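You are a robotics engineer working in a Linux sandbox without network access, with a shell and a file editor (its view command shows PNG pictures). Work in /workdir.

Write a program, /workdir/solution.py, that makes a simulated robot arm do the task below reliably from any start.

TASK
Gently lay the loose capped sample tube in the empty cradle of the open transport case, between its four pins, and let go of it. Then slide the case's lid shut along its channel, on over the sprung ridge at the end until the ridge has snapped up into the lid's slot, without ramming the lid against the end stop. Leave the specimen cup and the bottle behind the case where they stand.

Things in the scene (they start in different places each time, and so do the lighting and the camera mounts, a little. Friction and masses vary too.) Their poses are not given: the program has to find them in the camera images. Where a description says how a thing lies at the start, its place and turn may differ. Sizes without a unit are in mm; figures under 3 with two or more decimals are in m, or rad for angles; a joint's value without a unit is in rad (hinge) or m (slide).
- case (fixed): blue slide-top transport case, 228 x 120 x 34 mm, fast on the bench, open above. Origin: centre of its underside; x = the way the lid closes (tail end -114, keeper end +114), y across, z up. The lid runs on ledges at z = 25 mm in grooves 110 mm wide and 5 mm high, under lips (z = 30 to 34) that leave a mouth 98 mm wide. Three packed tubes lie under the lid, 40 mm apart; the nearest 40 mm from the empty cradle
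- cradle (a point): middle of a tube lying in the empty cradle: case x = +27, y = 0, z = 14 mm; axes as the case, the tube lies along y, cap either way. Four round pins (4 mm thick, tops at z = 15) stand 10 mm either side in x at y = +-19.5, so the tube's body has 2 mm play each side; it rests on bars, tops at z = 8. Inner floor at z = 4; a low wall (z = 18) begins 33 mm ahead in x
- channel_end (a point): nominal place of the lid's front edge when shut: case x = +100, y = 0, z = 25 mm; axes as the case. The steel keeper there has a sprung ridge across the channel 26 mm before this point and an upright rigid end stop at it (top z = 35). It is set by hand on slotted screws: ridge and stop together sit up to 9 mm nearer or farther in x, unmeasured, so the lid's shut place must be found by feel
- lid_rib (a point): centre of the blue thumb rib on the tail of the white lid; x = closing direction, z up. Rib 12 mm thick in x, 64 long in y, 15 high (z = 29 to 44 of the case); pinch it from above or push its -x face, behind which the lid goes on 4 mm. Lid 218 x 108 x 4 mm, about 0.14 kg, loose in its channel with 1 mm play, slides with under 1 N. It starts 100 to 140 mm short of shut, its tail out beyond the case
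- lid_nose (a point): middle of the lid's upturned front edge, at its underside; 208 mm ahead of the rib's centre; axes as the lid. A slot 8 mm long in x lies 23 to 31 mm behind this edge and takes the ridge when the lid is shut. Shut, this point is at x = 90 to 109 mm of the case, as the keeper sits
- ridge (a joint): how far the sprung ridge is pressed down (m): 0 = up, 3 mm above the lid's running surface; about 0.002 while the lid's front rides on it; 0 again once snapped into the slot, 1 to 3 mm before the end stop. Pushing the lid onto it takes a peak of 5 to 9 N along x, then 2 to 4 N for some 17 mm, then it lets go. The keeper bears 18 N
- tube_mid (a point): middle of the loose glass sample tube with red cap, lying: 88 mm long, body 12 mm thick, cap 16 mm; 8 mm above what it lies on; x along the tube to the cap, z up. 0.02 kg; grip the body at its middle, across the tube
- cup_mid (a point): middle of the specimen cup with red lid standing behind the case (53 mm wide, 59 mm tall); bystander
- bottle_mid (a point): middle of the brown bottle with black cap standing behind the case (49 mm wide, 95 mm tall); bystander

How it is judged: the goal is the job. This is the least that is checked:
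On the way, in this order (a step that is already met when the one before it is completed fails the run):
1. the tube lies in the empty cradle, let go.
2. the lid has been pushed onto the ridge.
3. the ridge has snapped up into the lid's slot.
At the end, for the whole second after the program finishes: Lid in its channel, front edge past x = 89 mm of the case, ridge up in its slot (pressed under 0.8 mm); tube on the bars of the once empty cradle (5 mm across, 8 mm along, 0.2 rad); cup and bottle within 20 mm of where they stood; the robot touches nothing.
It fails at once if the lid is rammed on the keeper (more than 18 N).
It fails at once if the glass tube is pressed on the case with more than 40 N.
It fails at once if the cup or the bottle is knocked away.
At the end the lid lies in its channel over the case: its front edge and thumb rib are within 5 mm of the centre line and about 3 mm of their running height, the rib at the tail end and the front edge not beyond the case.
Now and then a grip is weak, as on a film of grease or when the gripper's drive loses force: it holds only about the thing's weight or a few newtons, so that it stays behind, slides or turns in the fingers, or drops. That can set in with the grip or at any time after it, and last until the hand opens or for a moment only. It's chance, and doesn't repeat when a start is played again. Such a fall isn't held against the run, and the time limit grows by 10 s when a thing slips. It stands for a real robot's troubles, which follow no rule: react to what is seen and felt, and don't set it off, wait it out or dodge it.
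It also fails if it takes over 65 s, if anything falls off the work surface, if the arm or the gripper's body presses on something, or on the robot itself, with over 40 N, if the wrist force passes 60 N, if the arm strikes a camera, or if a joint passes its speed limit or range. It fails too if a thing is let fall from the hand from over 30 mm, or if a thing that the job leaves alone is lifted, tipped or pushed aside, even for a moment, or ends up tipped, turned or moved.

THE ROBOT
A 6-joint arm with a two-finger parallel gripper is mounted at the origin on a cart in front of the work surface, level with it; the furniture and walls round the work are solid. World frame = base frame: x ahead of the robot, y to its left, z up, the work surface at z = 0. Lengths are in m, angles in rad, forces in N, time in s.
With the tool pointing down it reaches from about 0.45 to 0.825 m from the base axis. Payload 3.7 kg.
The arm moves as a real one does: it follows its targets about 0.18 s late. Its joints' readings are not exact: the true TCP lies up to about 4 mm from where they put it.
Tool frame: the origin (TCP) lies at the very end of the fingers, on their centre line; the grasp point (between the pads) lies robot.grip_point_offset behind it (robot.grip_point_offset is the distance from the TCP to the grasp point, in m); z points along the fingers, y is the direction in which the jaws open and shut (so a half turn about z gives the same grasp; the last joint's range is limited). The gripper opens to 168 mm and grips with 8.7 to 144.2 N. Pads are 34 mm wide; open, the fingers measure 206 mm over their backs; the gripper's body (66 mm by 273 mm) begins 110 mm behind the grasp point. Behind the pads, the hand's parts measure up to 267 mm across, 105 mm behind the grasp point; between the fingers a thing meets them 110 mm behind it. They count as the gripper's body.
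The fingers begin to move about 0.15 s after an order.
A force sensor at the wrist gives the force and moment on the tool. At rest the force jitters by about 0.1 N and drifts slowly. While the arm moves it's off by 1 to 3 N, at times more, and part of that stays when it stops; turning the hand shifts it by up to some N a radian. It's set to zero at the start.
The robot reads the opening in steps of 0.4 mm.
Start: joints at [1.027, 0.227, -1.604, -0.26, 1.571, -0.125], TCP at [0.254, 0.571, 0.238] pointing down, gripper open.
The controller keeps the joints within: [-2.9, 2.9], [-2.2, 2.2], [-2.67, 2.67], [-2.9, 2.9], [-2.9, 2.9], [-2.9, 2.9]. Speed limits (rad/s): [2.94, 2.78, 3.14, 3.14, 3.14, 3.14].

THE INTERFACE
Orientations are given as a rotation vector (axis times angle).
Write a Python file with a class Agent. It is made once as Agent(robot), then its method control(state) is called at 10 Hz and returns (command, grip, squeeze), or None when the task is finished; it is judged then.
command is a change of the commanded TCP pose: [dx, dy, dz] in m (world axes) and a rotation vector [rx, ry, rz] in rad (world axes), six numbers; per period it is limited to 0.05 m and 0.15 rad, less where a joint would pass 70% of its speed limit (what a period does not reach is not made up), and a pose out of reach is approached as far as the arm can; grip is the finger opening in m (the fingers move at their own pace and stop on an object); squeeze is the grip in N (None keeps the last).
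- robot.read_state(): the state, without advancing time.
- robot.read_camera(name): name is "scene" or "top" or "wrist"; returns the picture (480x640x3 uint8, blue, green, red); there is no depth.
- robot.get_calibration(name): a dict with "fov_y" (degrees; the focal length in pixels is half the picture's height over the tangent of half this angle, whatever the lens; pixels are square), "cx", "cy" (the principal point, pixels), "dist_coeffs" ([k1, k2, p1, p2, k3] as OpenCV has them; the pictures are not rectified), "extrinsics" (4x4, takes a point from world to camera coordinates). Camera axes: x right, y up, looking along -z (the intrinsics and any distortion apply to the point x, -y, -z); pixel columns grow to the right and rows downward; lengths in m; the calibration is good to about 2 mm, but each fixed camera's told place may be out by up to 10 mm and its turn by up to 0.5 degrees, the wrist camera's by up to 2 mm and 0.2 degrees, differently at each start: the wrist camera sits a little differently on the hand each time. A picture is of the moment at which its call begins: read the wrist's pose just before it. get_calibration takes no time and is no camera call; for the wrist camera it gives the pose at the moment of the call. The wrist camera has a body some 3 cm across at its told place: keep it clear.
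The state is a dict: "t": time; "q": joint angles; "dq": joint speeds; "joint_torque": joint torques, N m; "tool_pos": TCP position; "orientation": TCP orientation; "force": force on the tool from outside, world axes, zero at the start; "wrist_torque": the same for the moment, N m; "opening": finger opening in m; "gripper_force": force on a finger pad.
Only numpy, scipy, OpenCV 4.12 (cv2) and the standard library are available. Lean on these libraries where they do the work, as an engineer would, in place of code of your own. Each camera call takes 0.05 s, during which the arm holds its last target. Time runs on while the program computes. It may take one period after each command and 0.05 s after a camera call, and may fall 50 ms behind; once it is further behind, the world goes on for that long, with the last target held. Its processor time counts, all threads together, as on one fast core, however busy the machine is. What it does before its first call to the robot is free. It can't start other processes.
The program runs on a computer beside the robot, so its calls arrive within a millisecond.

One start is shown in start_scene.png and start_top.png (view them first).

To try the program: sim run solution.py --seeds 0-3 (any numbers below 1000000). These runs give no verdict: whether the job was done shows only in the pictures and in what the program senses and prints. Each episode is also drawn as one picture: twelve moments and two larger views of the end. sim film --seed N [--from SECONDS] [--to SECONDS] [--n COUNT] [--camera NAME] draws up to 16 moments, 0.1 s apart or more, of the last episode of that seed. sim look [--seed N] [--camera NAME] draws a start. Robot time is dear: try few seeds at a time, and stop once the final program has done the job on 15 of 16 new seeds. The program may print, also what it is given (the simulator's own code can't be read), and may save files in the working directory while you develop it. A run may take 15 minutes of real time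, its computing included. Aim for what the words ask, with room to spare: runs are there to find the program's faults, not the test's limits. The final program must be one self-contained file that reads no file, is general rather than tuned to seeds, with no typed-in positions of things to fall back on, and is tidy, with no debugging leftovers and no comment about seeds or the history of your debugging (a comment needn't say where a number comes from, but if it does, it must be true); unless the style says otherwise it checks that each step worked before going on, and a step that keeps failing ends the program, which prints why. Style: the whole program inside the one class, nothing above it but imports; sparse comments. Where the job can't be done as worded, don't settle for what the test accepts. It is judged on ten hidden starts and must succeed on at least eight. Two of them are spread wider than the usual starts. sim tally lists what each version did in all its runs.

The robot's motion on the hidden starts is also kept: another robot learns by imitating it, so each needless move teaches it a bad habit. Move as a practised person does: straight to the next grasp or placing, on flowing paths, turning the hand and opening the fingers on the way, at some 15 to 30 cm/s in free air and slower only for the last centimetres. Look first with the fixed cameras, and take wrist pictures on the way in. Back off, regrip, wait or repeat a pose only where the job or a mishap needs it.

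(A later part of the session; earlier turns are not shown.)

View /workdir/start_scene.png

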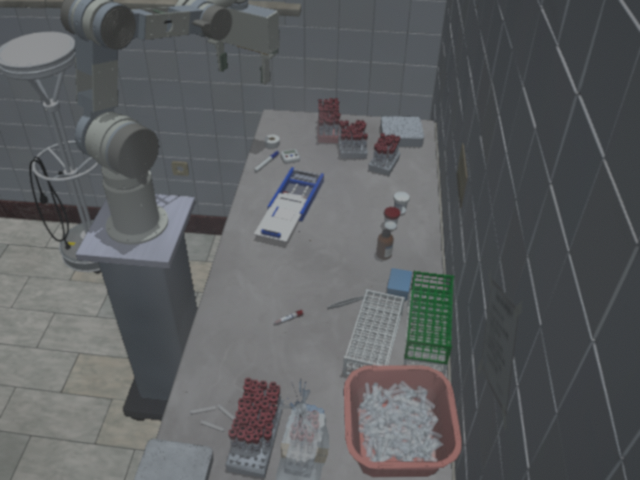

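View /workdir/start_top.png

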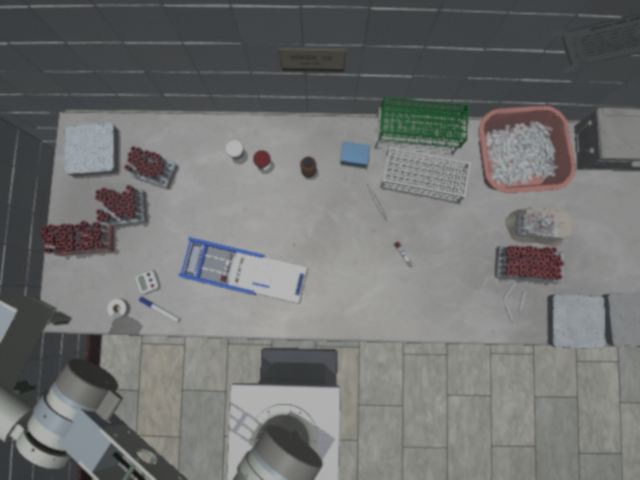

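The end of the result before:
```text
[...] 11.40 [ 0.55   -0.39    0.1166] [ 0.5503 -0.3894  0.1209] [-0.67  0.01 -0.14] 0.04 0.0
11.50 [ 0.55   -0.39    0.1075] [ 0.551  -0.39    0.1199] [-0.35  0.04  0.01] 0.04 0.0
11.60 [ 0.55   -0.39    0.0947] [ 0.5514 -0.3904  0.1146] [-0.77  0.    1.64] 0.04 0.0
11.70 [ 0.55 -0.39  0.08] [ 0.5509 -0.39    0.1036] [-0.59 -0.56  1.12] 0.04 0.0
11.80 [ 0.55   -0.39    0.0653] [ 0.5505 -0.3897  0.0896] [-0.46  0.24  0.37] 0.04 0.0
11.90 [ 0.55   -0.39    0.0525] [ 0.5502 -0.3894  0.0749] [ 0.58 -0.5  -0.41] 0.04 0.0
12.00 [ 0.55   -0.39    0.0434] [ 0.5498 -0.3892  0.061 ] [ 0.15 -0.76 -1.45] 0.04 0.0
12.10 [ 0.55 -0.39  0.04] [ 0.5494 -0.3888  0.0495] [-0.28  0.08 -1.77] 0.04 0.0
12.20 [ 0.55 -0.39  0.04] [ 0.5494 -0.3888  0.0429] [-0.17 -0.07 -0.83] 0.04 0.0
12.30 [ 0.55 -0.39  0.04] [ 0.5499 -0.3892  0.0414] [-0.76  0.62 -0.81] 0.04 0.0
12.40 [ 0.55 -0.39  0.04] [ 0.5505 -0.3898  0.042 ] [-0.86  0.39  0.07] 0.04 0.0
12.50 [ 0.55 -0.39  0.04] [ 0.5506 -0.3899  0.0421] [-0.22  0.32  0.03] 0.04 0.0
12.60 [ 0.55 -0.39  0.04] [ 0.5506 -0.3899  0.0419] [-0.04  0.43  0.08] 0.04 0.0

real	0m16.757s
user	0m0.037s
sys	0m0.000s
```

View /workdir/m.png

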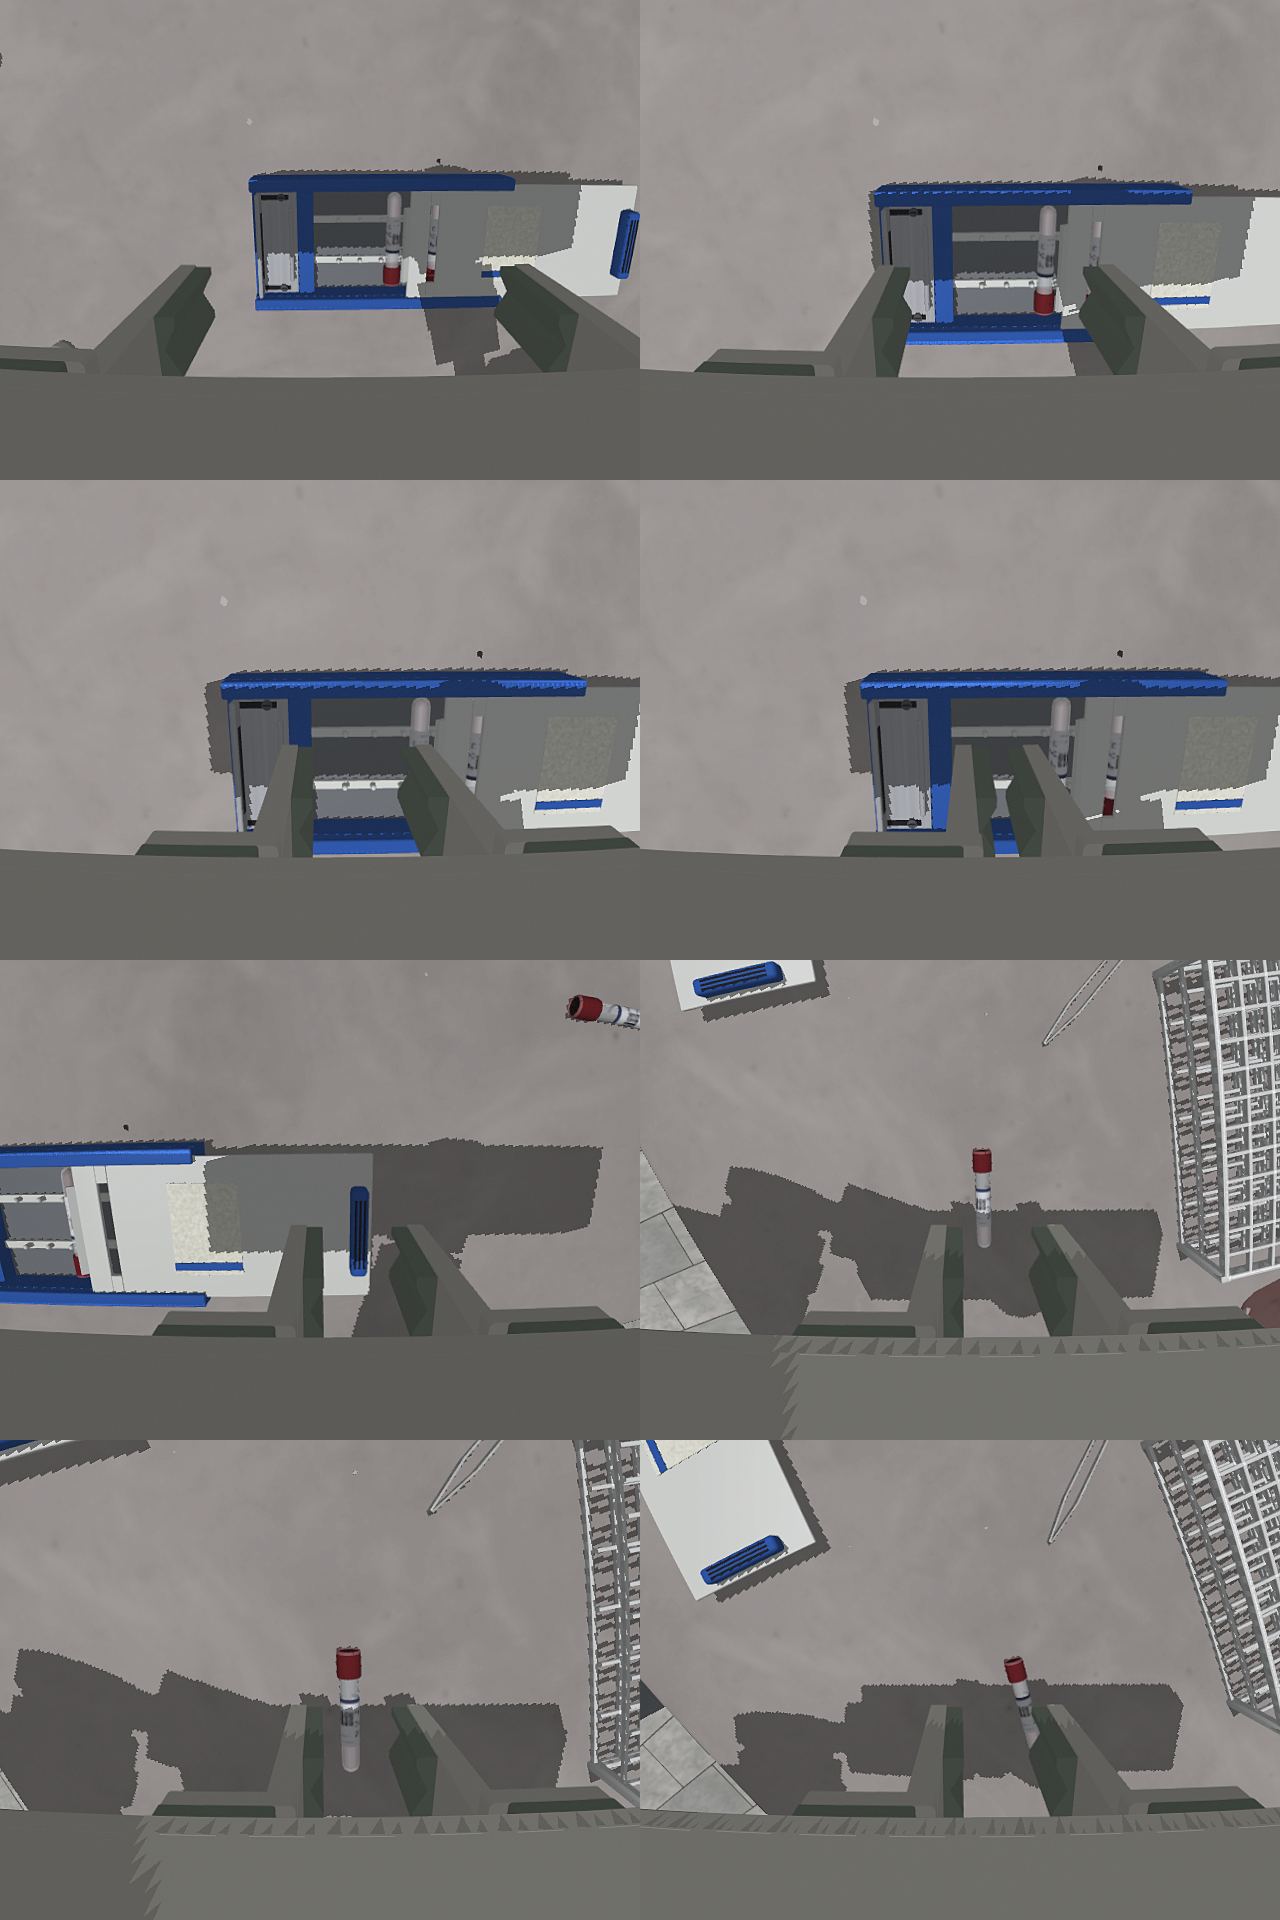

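```bash
cd /workdir; python3 -c "
import cv2,numpy as np
def z(t,x0,y0,x1,y1,s=4):
    im=cv2.imread(f'd/p1_{t}.png')[y0:y1,x0:x1]; im=(255*(im/255.)**0.7).astype('u1'); return cv2.resize(im,None,fx=s,fy=s,interpolation=cv2.INTER_CUBIC)
cv2.imwrite('m.png',np.vstack([z('c90',220,170,580,360),z('c50b',220,180,580,390)]))
cv2.imwrite('m2.png',np.vstack([z('t40',260,190,460,390,6)]))
"
```

View /workdir/m.png

View /workdir/m2.png

View /workdir/pics/film_2_0.png

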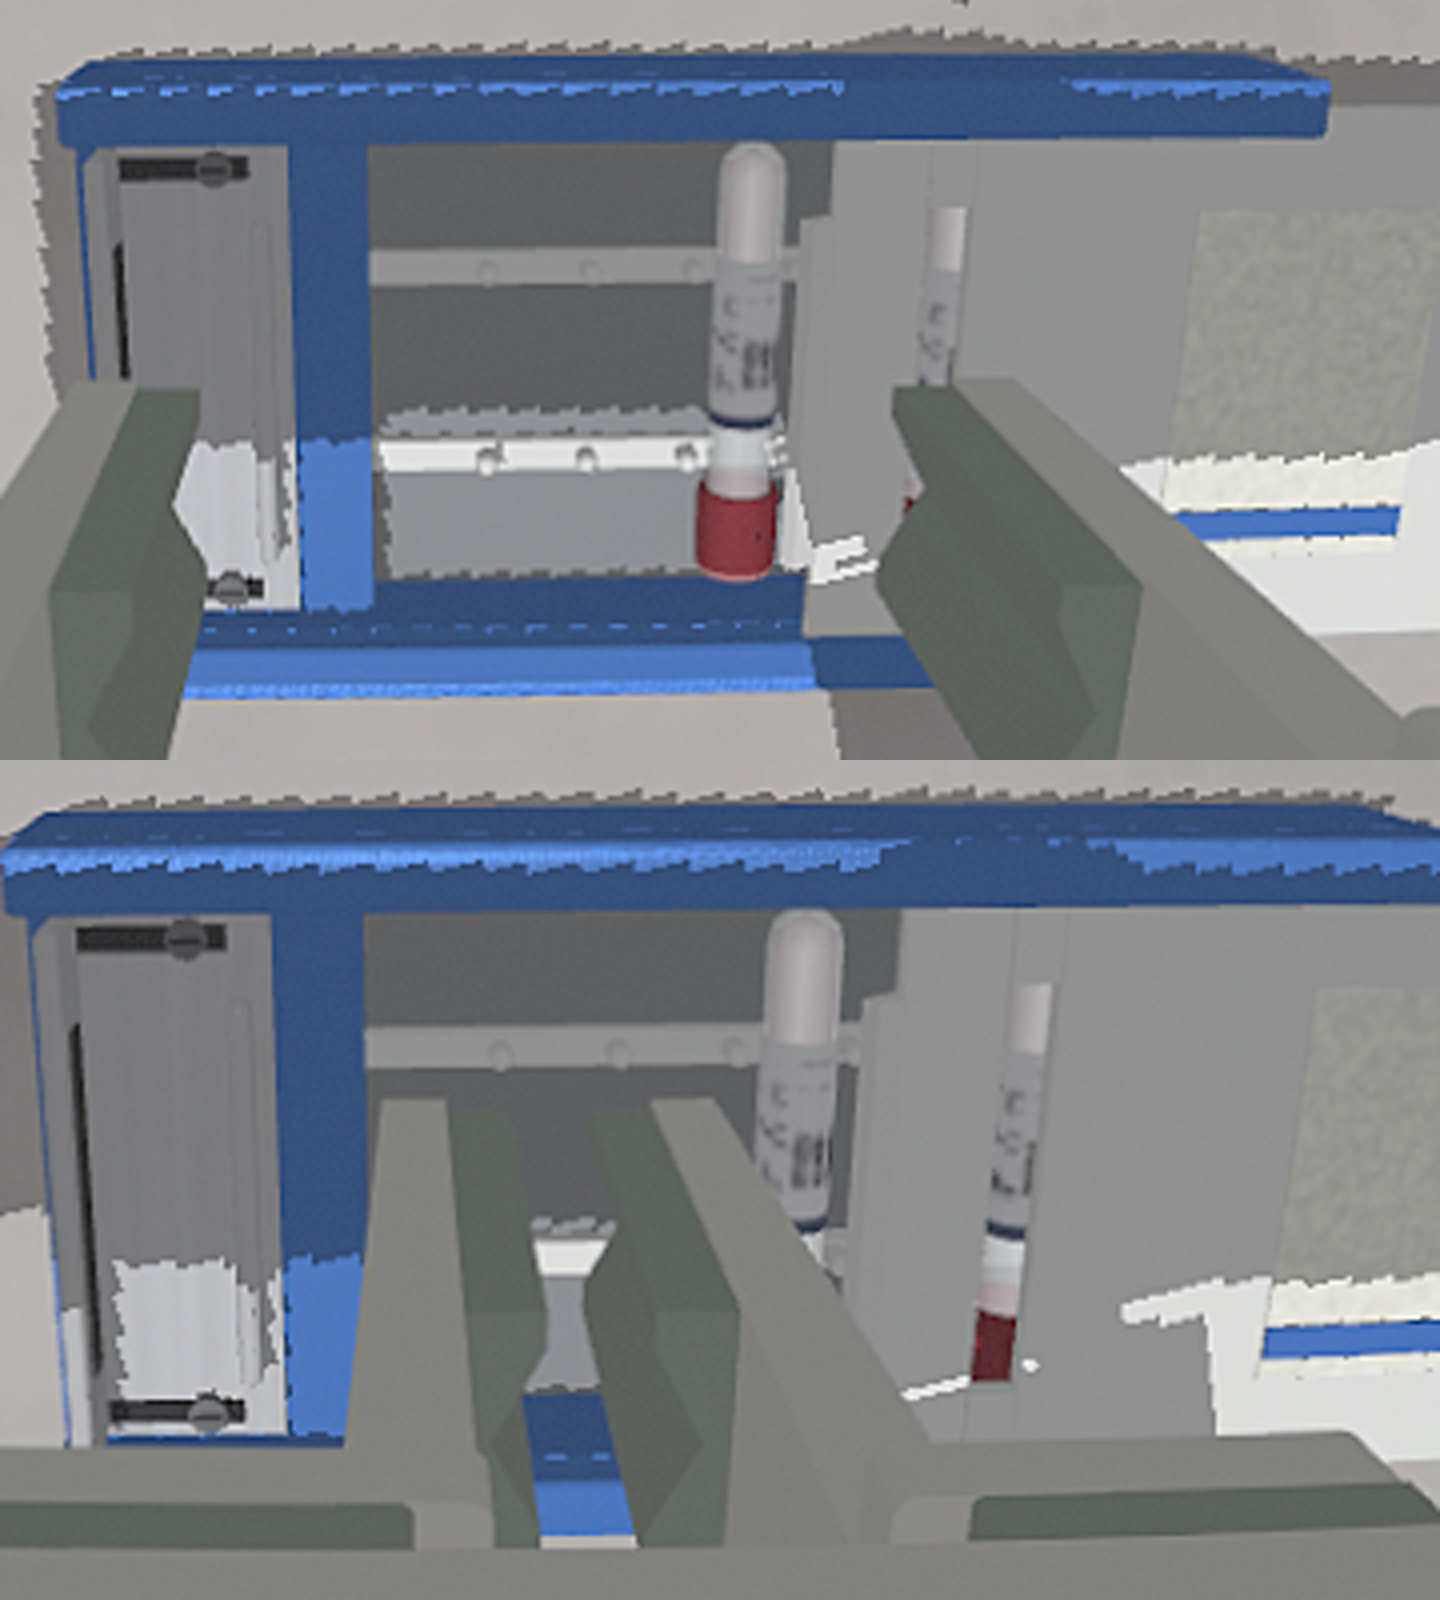

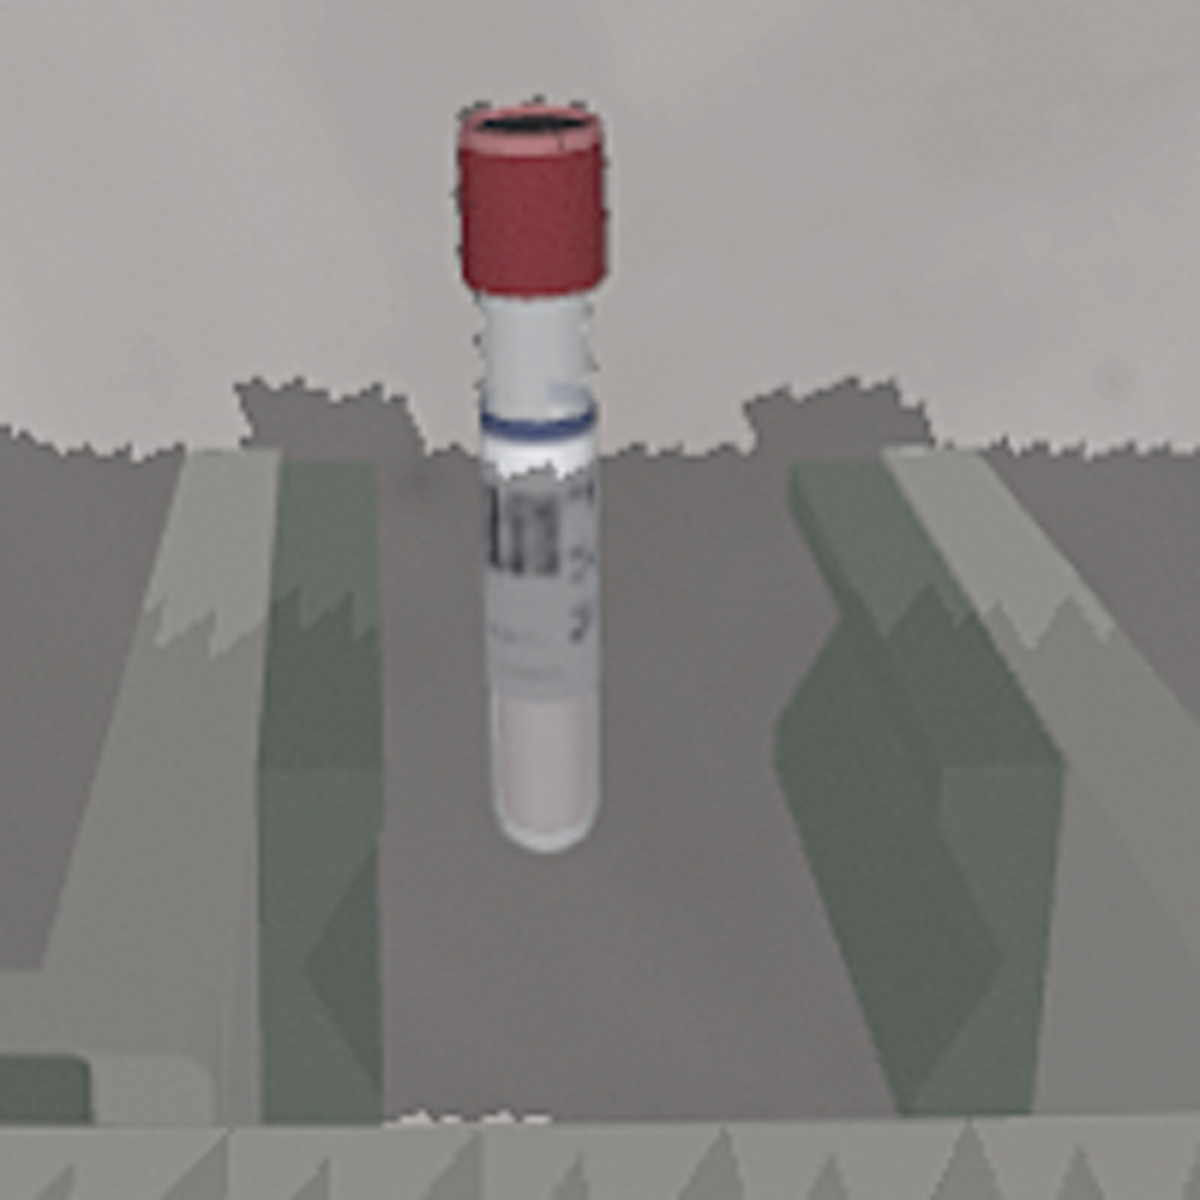

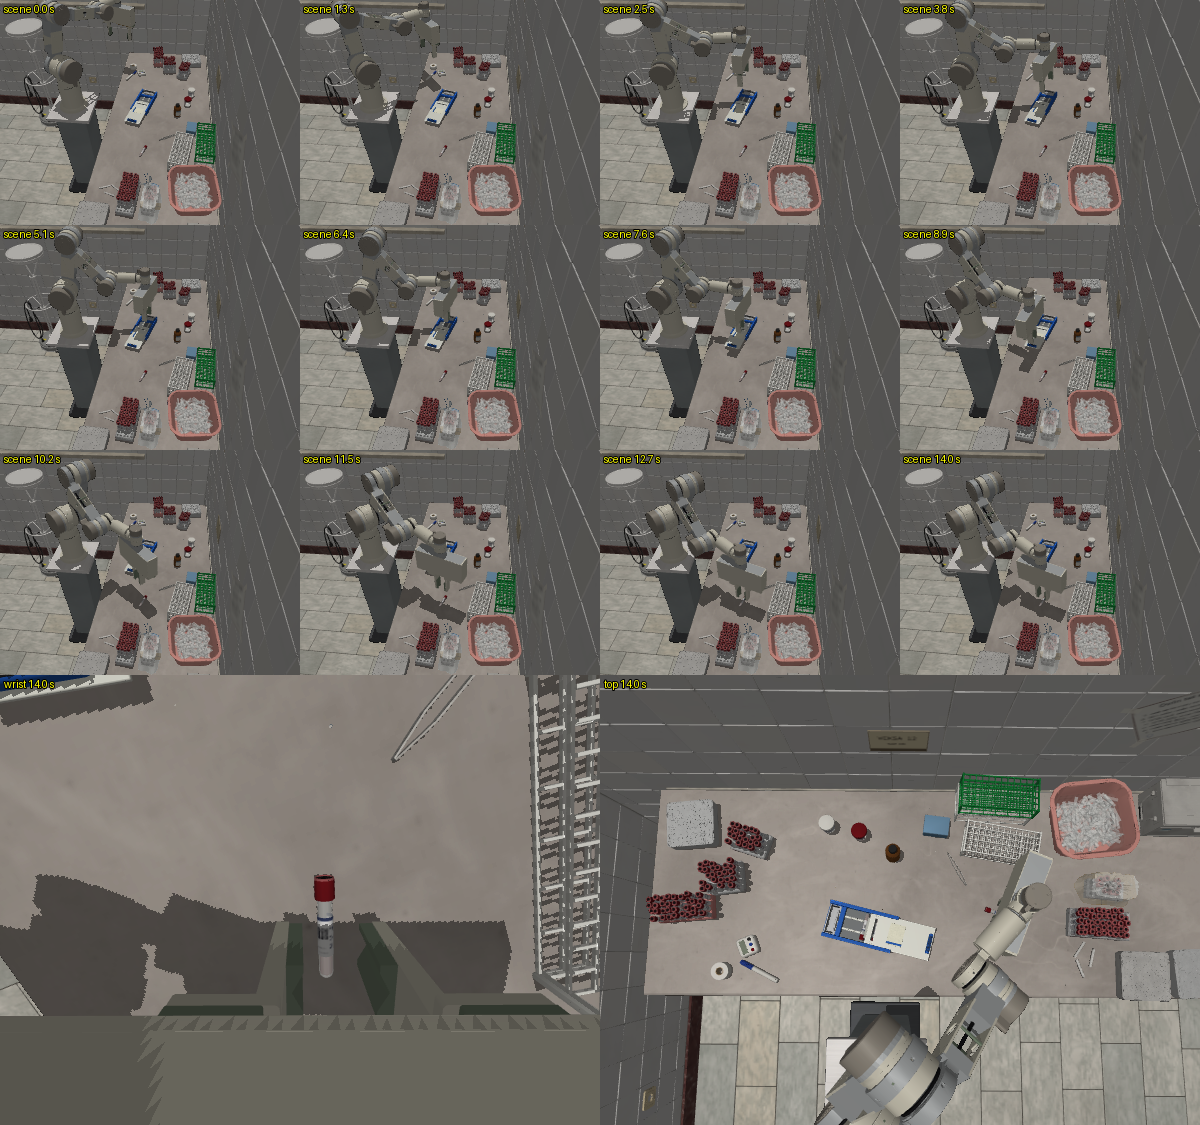

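```bash
cd /workdir; cat > lib.py <<'E'
import pickle,glob,numpy as np,cv2
from scipy.spatial.transform import Rotation as R
np.set_printoptions(precision=4,suppress=True,linewidth=200)
def K(c):
    f=240/np.tan(np.radians(c['fov_y'])/2); return np.array([[f,0,c['cx']],[0,f,c['cy']],[0,0,1]])
def proj(c,P):
    E=np.diag([1,-1,-1,1])@c['extrinsics']
    return cv2.projectPoints(np.asarray(P,float).reshape(-1,3),cv2.Rodrigues(E[:3,:3])[0],E[:3,3],K(c),c['dist_coeffs'])[0].reshape(-1,2)
def tool(st):
    T=np.eye(4); T[:3,:3]=R.from_rotvec(st['orientation']).as_matrix(); T[:3,3]=st['tool_pos']; return T
def ray(c,uv):
    n=cv2.undistortPoints(np.array(uv,float).reshape(-1,1,2),K(c),c['dist_coeffs']).reshape(-1,2)
    T=np.linalg.inv(np.diag([1,-1,-1,1])@c['extrinsics'])
    return T[:3,3], np.c_[n,np.ones(len(n))]@T[:3,:3].T
E
cat > c.py <<'E'
from lib import *
log,pics=pickle.load(open('d/p1.pkl','rb'))
for t,im,c,st in pics[:-1]:
    M=np.linalg.inv(tool(st))@np.linalg.inv(c['extrinsics']); print(t,M[:3,3]*1000,R.from_matrix(M[:3,:3]).as_rotvec(),st['opening'], st['q'])
# rectify right finger's inner face plane (y = +opening/2) in tool frame
out=[]
for t,im,c,st in pics:
    if t in('c150','c90'):
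      for sg in (1,-1):
        T=tool(st); xs=np.arange(-30,30,0.125); zs=np.arange(-75,15,0.125)
        X,Z=np.meshgrid(xs,zs); P=np.stack([X,0*X+sg*st['opening']*500,Z],-1)/1000
        uv=proj(c,P.reshape(-1,3)@T[:3,:3].T+T[:3,3]).reshape(*X.shape,2).astype('f4')
        o=cv2.remap(im,uv[...,0],uv[...,1],cv2.INTER_CUBIC); o=cv2.convertScaleAbs(o,alpha=2.2)
        for x in (-17,0,17): cv2.line(o,((x+30)*8,0),((x+30)*8,720),(0,0,255))
        cv2.line(o,(0,600),(480,600),(0,0,255))
        out.append(o)
cv2.imwrite('m.png',np.hstack(out))
P={t:im for t,im,c,st in pics}
def z(t,x0,y0,x1,y1,s=10): return cv2.resize(cv2.convertScaleAbs(P[t][y0:y1,x0:x1],alpha=2),None,fx=s,fy=s,interpolation=cv2.INTER_NEAREST)
cv2.imwrite('m2.png',np.hstack([z('c150',145,255,225,380,8),z('c150',485,255,585,380,8)]))
E
python3 c.py
```

View /workdir/m.png

View /workdir/m2.png

```text
mv [  94.5663  -21.0269 -221.0176] [2.0719 2.0719 0.2908] 0.167926 [ 1.0193  0.2182 -1.6198 -0.2653  1.5708 -0.118 ]
mv [  94.5668  -21.0273 -221.0175] [2.0719 2.0719 0.2909] 0.167926 [ 0.9354  0.1321 -1.7483 -0.3094  1.5708 -0.0599]
mv [  94.5665  -21.0271 -221.0164] [2.0719 2.0719 0.2909] 0.167926 [ 0.7645  0.0076 -1.9339 -0.3716  1.5708  0.0259]
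mv [  94.5668  -21.0255 -221.0164] [2.0719 2.0719 0.2908] 0.167926 [ 0.5274 -0.0784 -2.0818 -0.4349  1.5704  0.1024]
mv [  94.5668  -21.0293 -221.0177] [2.0719 2.0719 0.2909] 0.167926 [ 0.2823 -0.0739 -2.1424 -0.5026  1.5701  0.1662]
mv [  94.5674  -21.0248 -221.0166] [2.0719 2.0719 0.2908] 0.167926 [ 0.099  -0.0017 -2.1302 -0.5595  1.5701  0.2255]
c150 [  94.566   -21.025  -221.0138] [2.0719 2.0719 0.2909] 0.167926 [ 0.0156  0.0564 -2.0984 -0.5862  1.5701  0.2625]
c90 [  94.5661  -21.0269 -221.0157] [2.0719 2.0719 0.2908] 0.099858 [ 0.0146  0.1917 -2.1791 -0.8032  1.5701  0.2625]
c50 [  94.5687  -21.0268 -221.0211] [2.0719 2.0719 0.2908] 0.050116 [ 0.0146  0.305  -2.2129 -0.9501  1.5701  0.2625]
c50b [  94.5654  -21.0252 -221.0123] [2.0719 2.0719 0.2908] 0.011968 [ 0.0147  0.3063 -2.213  -0.9503  1.5701  0.2625]
rib [  94.5647  -21.0273 -221.0131] [2.0719 2.0719 0.2909] 0.040018 [-0.4983  0.1041 -2.3348 -0.8697  1.571  -0.2517]
mv [  94.5674  -21.0264 -221.02  ] [2.0719 2.0719 0.2908] 0.040018 [-0.5065  0.1094 -2.3214 -0.8636  1.5712 -0.2946]
mv [  94.5654  -21.028  -221.0135] [2.0719 2.0719 0.2909] 0.040018 [-0.5645  0.1756 -2.2051 -0.8131  1.5717 -0.6282]
mv [  94.5659  -21.0254 -221.0169] [2.0719 2.0719 0.2908] 0.040018 [-0.6429  0.294  -1.9936 -0.7192  1.5723 -1.1529]
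mv [  94.5676  -21.0268 -221.0156] [2.0719 2.0719 0.2909] 0.040018 [-0.7039  0.4219 -1.7604 -0.6127  1.5726 -1.6445]
t120 [  94.565   -21.0275 -221.019 ] [2.0719 2.0719 0.2908] 0.040018 [-0.7327  0.5006 -1.6137 -0.5437  1.5726 -1.9194]
t40 [  94.5663  -21.0259 -221.0179] [2.0719 2.0719 0.2908] 0.040018 [-0.7329  0.6448 -1.6755 -0.7506  1.5726 -1.9197]
```

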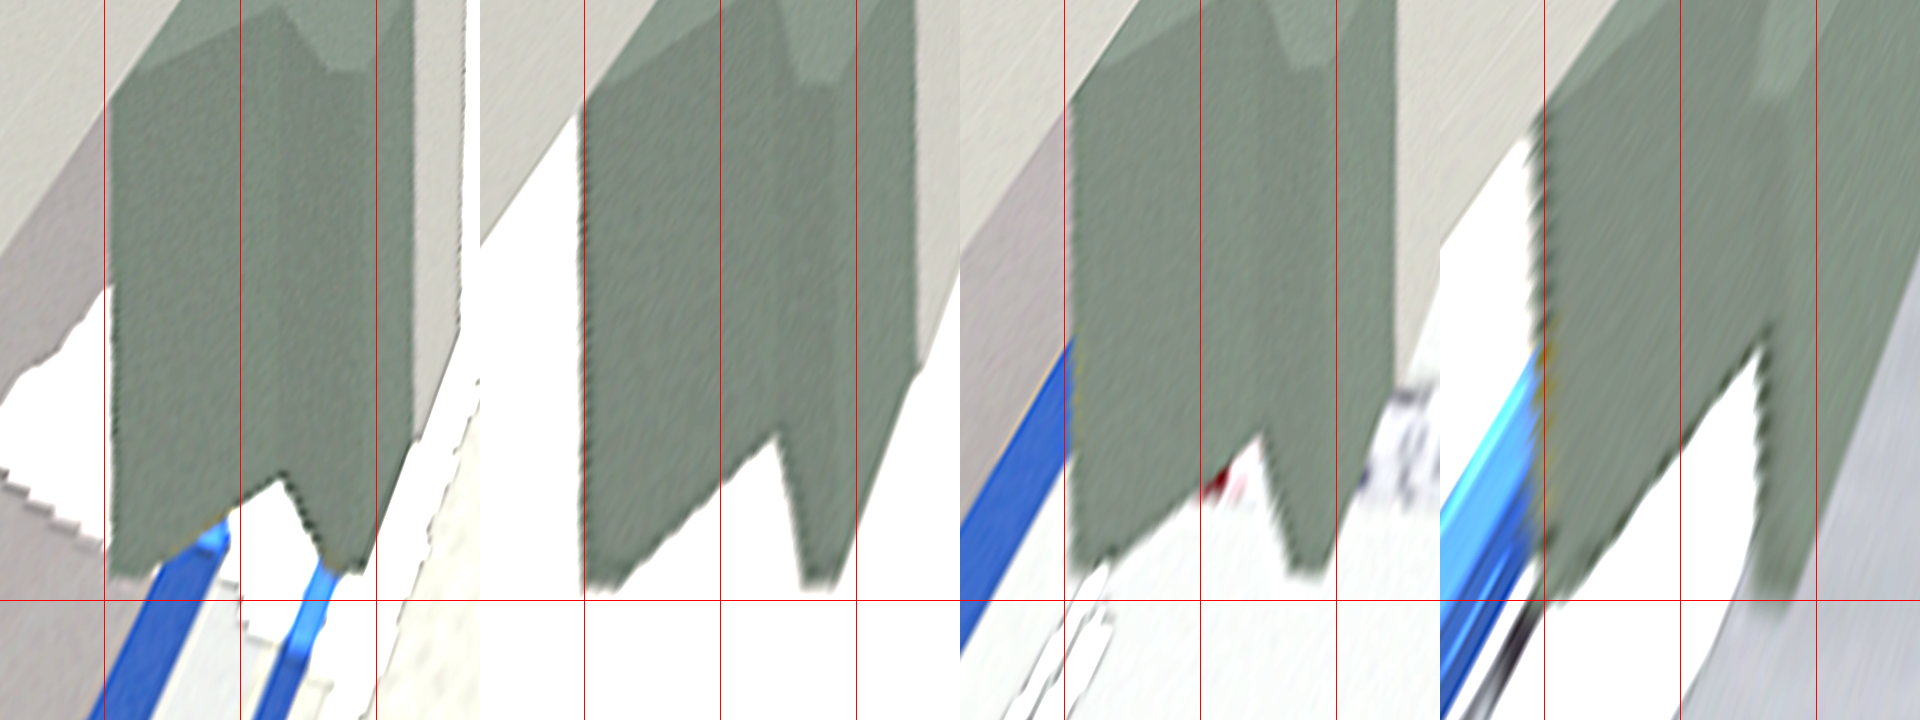

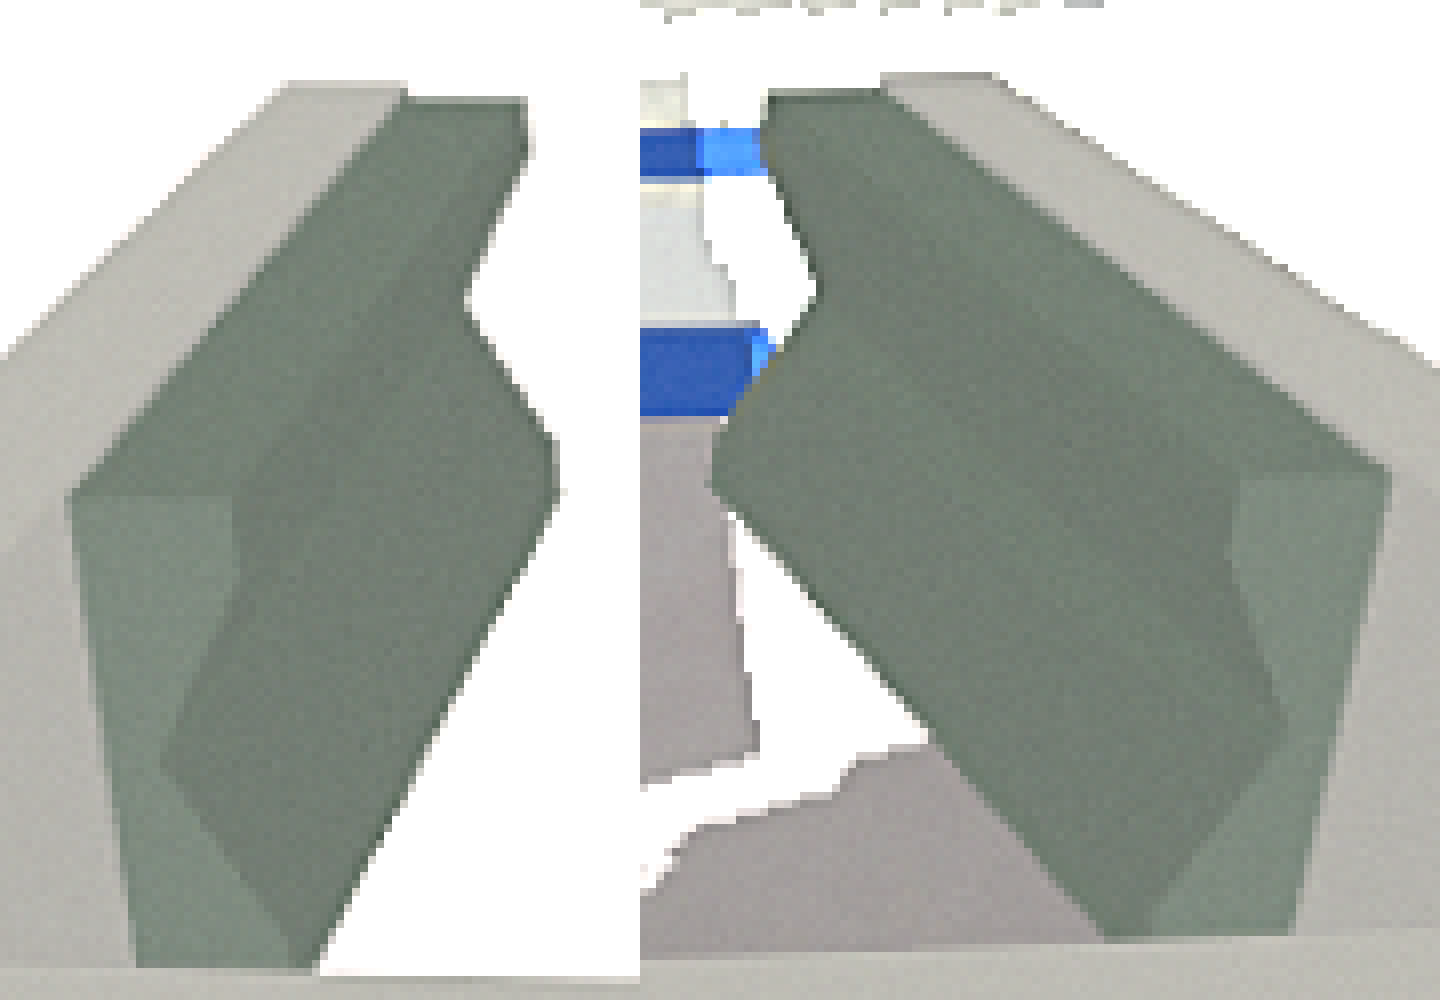

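```bash
cd /workdir; mkdir -p looks; for s in $(seq 4 43); do f=$(sim look --seed $s --camera top | sed 's/picture: //'); mv $f looks/top_$s.png; done; for s in 0 1 2 3; do cp pics/look_$((s+1)).png looks/top_$s.png; done; python3 -c "
import cv2,numpy as np
a=[]
for i in range(4,44):
    im=cv2.imread(f'looks/top_{i}.png')[130:350,130:510].copy(); cv2.putText(im,str(i),(5,20),0,.7,(0,255,255),2); a.append(im)
cv2.imwrite('m.png',np.vstack([np.hstack(a[i:i+5]) for i in range(0,40,5)]))"; sim tally
```

View /workdir/m.png

```text
version 1, probe0.py: 1 runs, on seeds 0; peak wrist force 0 N, highest fall 0 mm, largest shift of a thing to be left alone 0 mm
version 2, probe1.py: 1 runs, on seeds 0; peak wrist force 2 N, highest fall 0 mm, largest shift of a thing to be left alone 0 mm
The program as it stands hasn't run.
```

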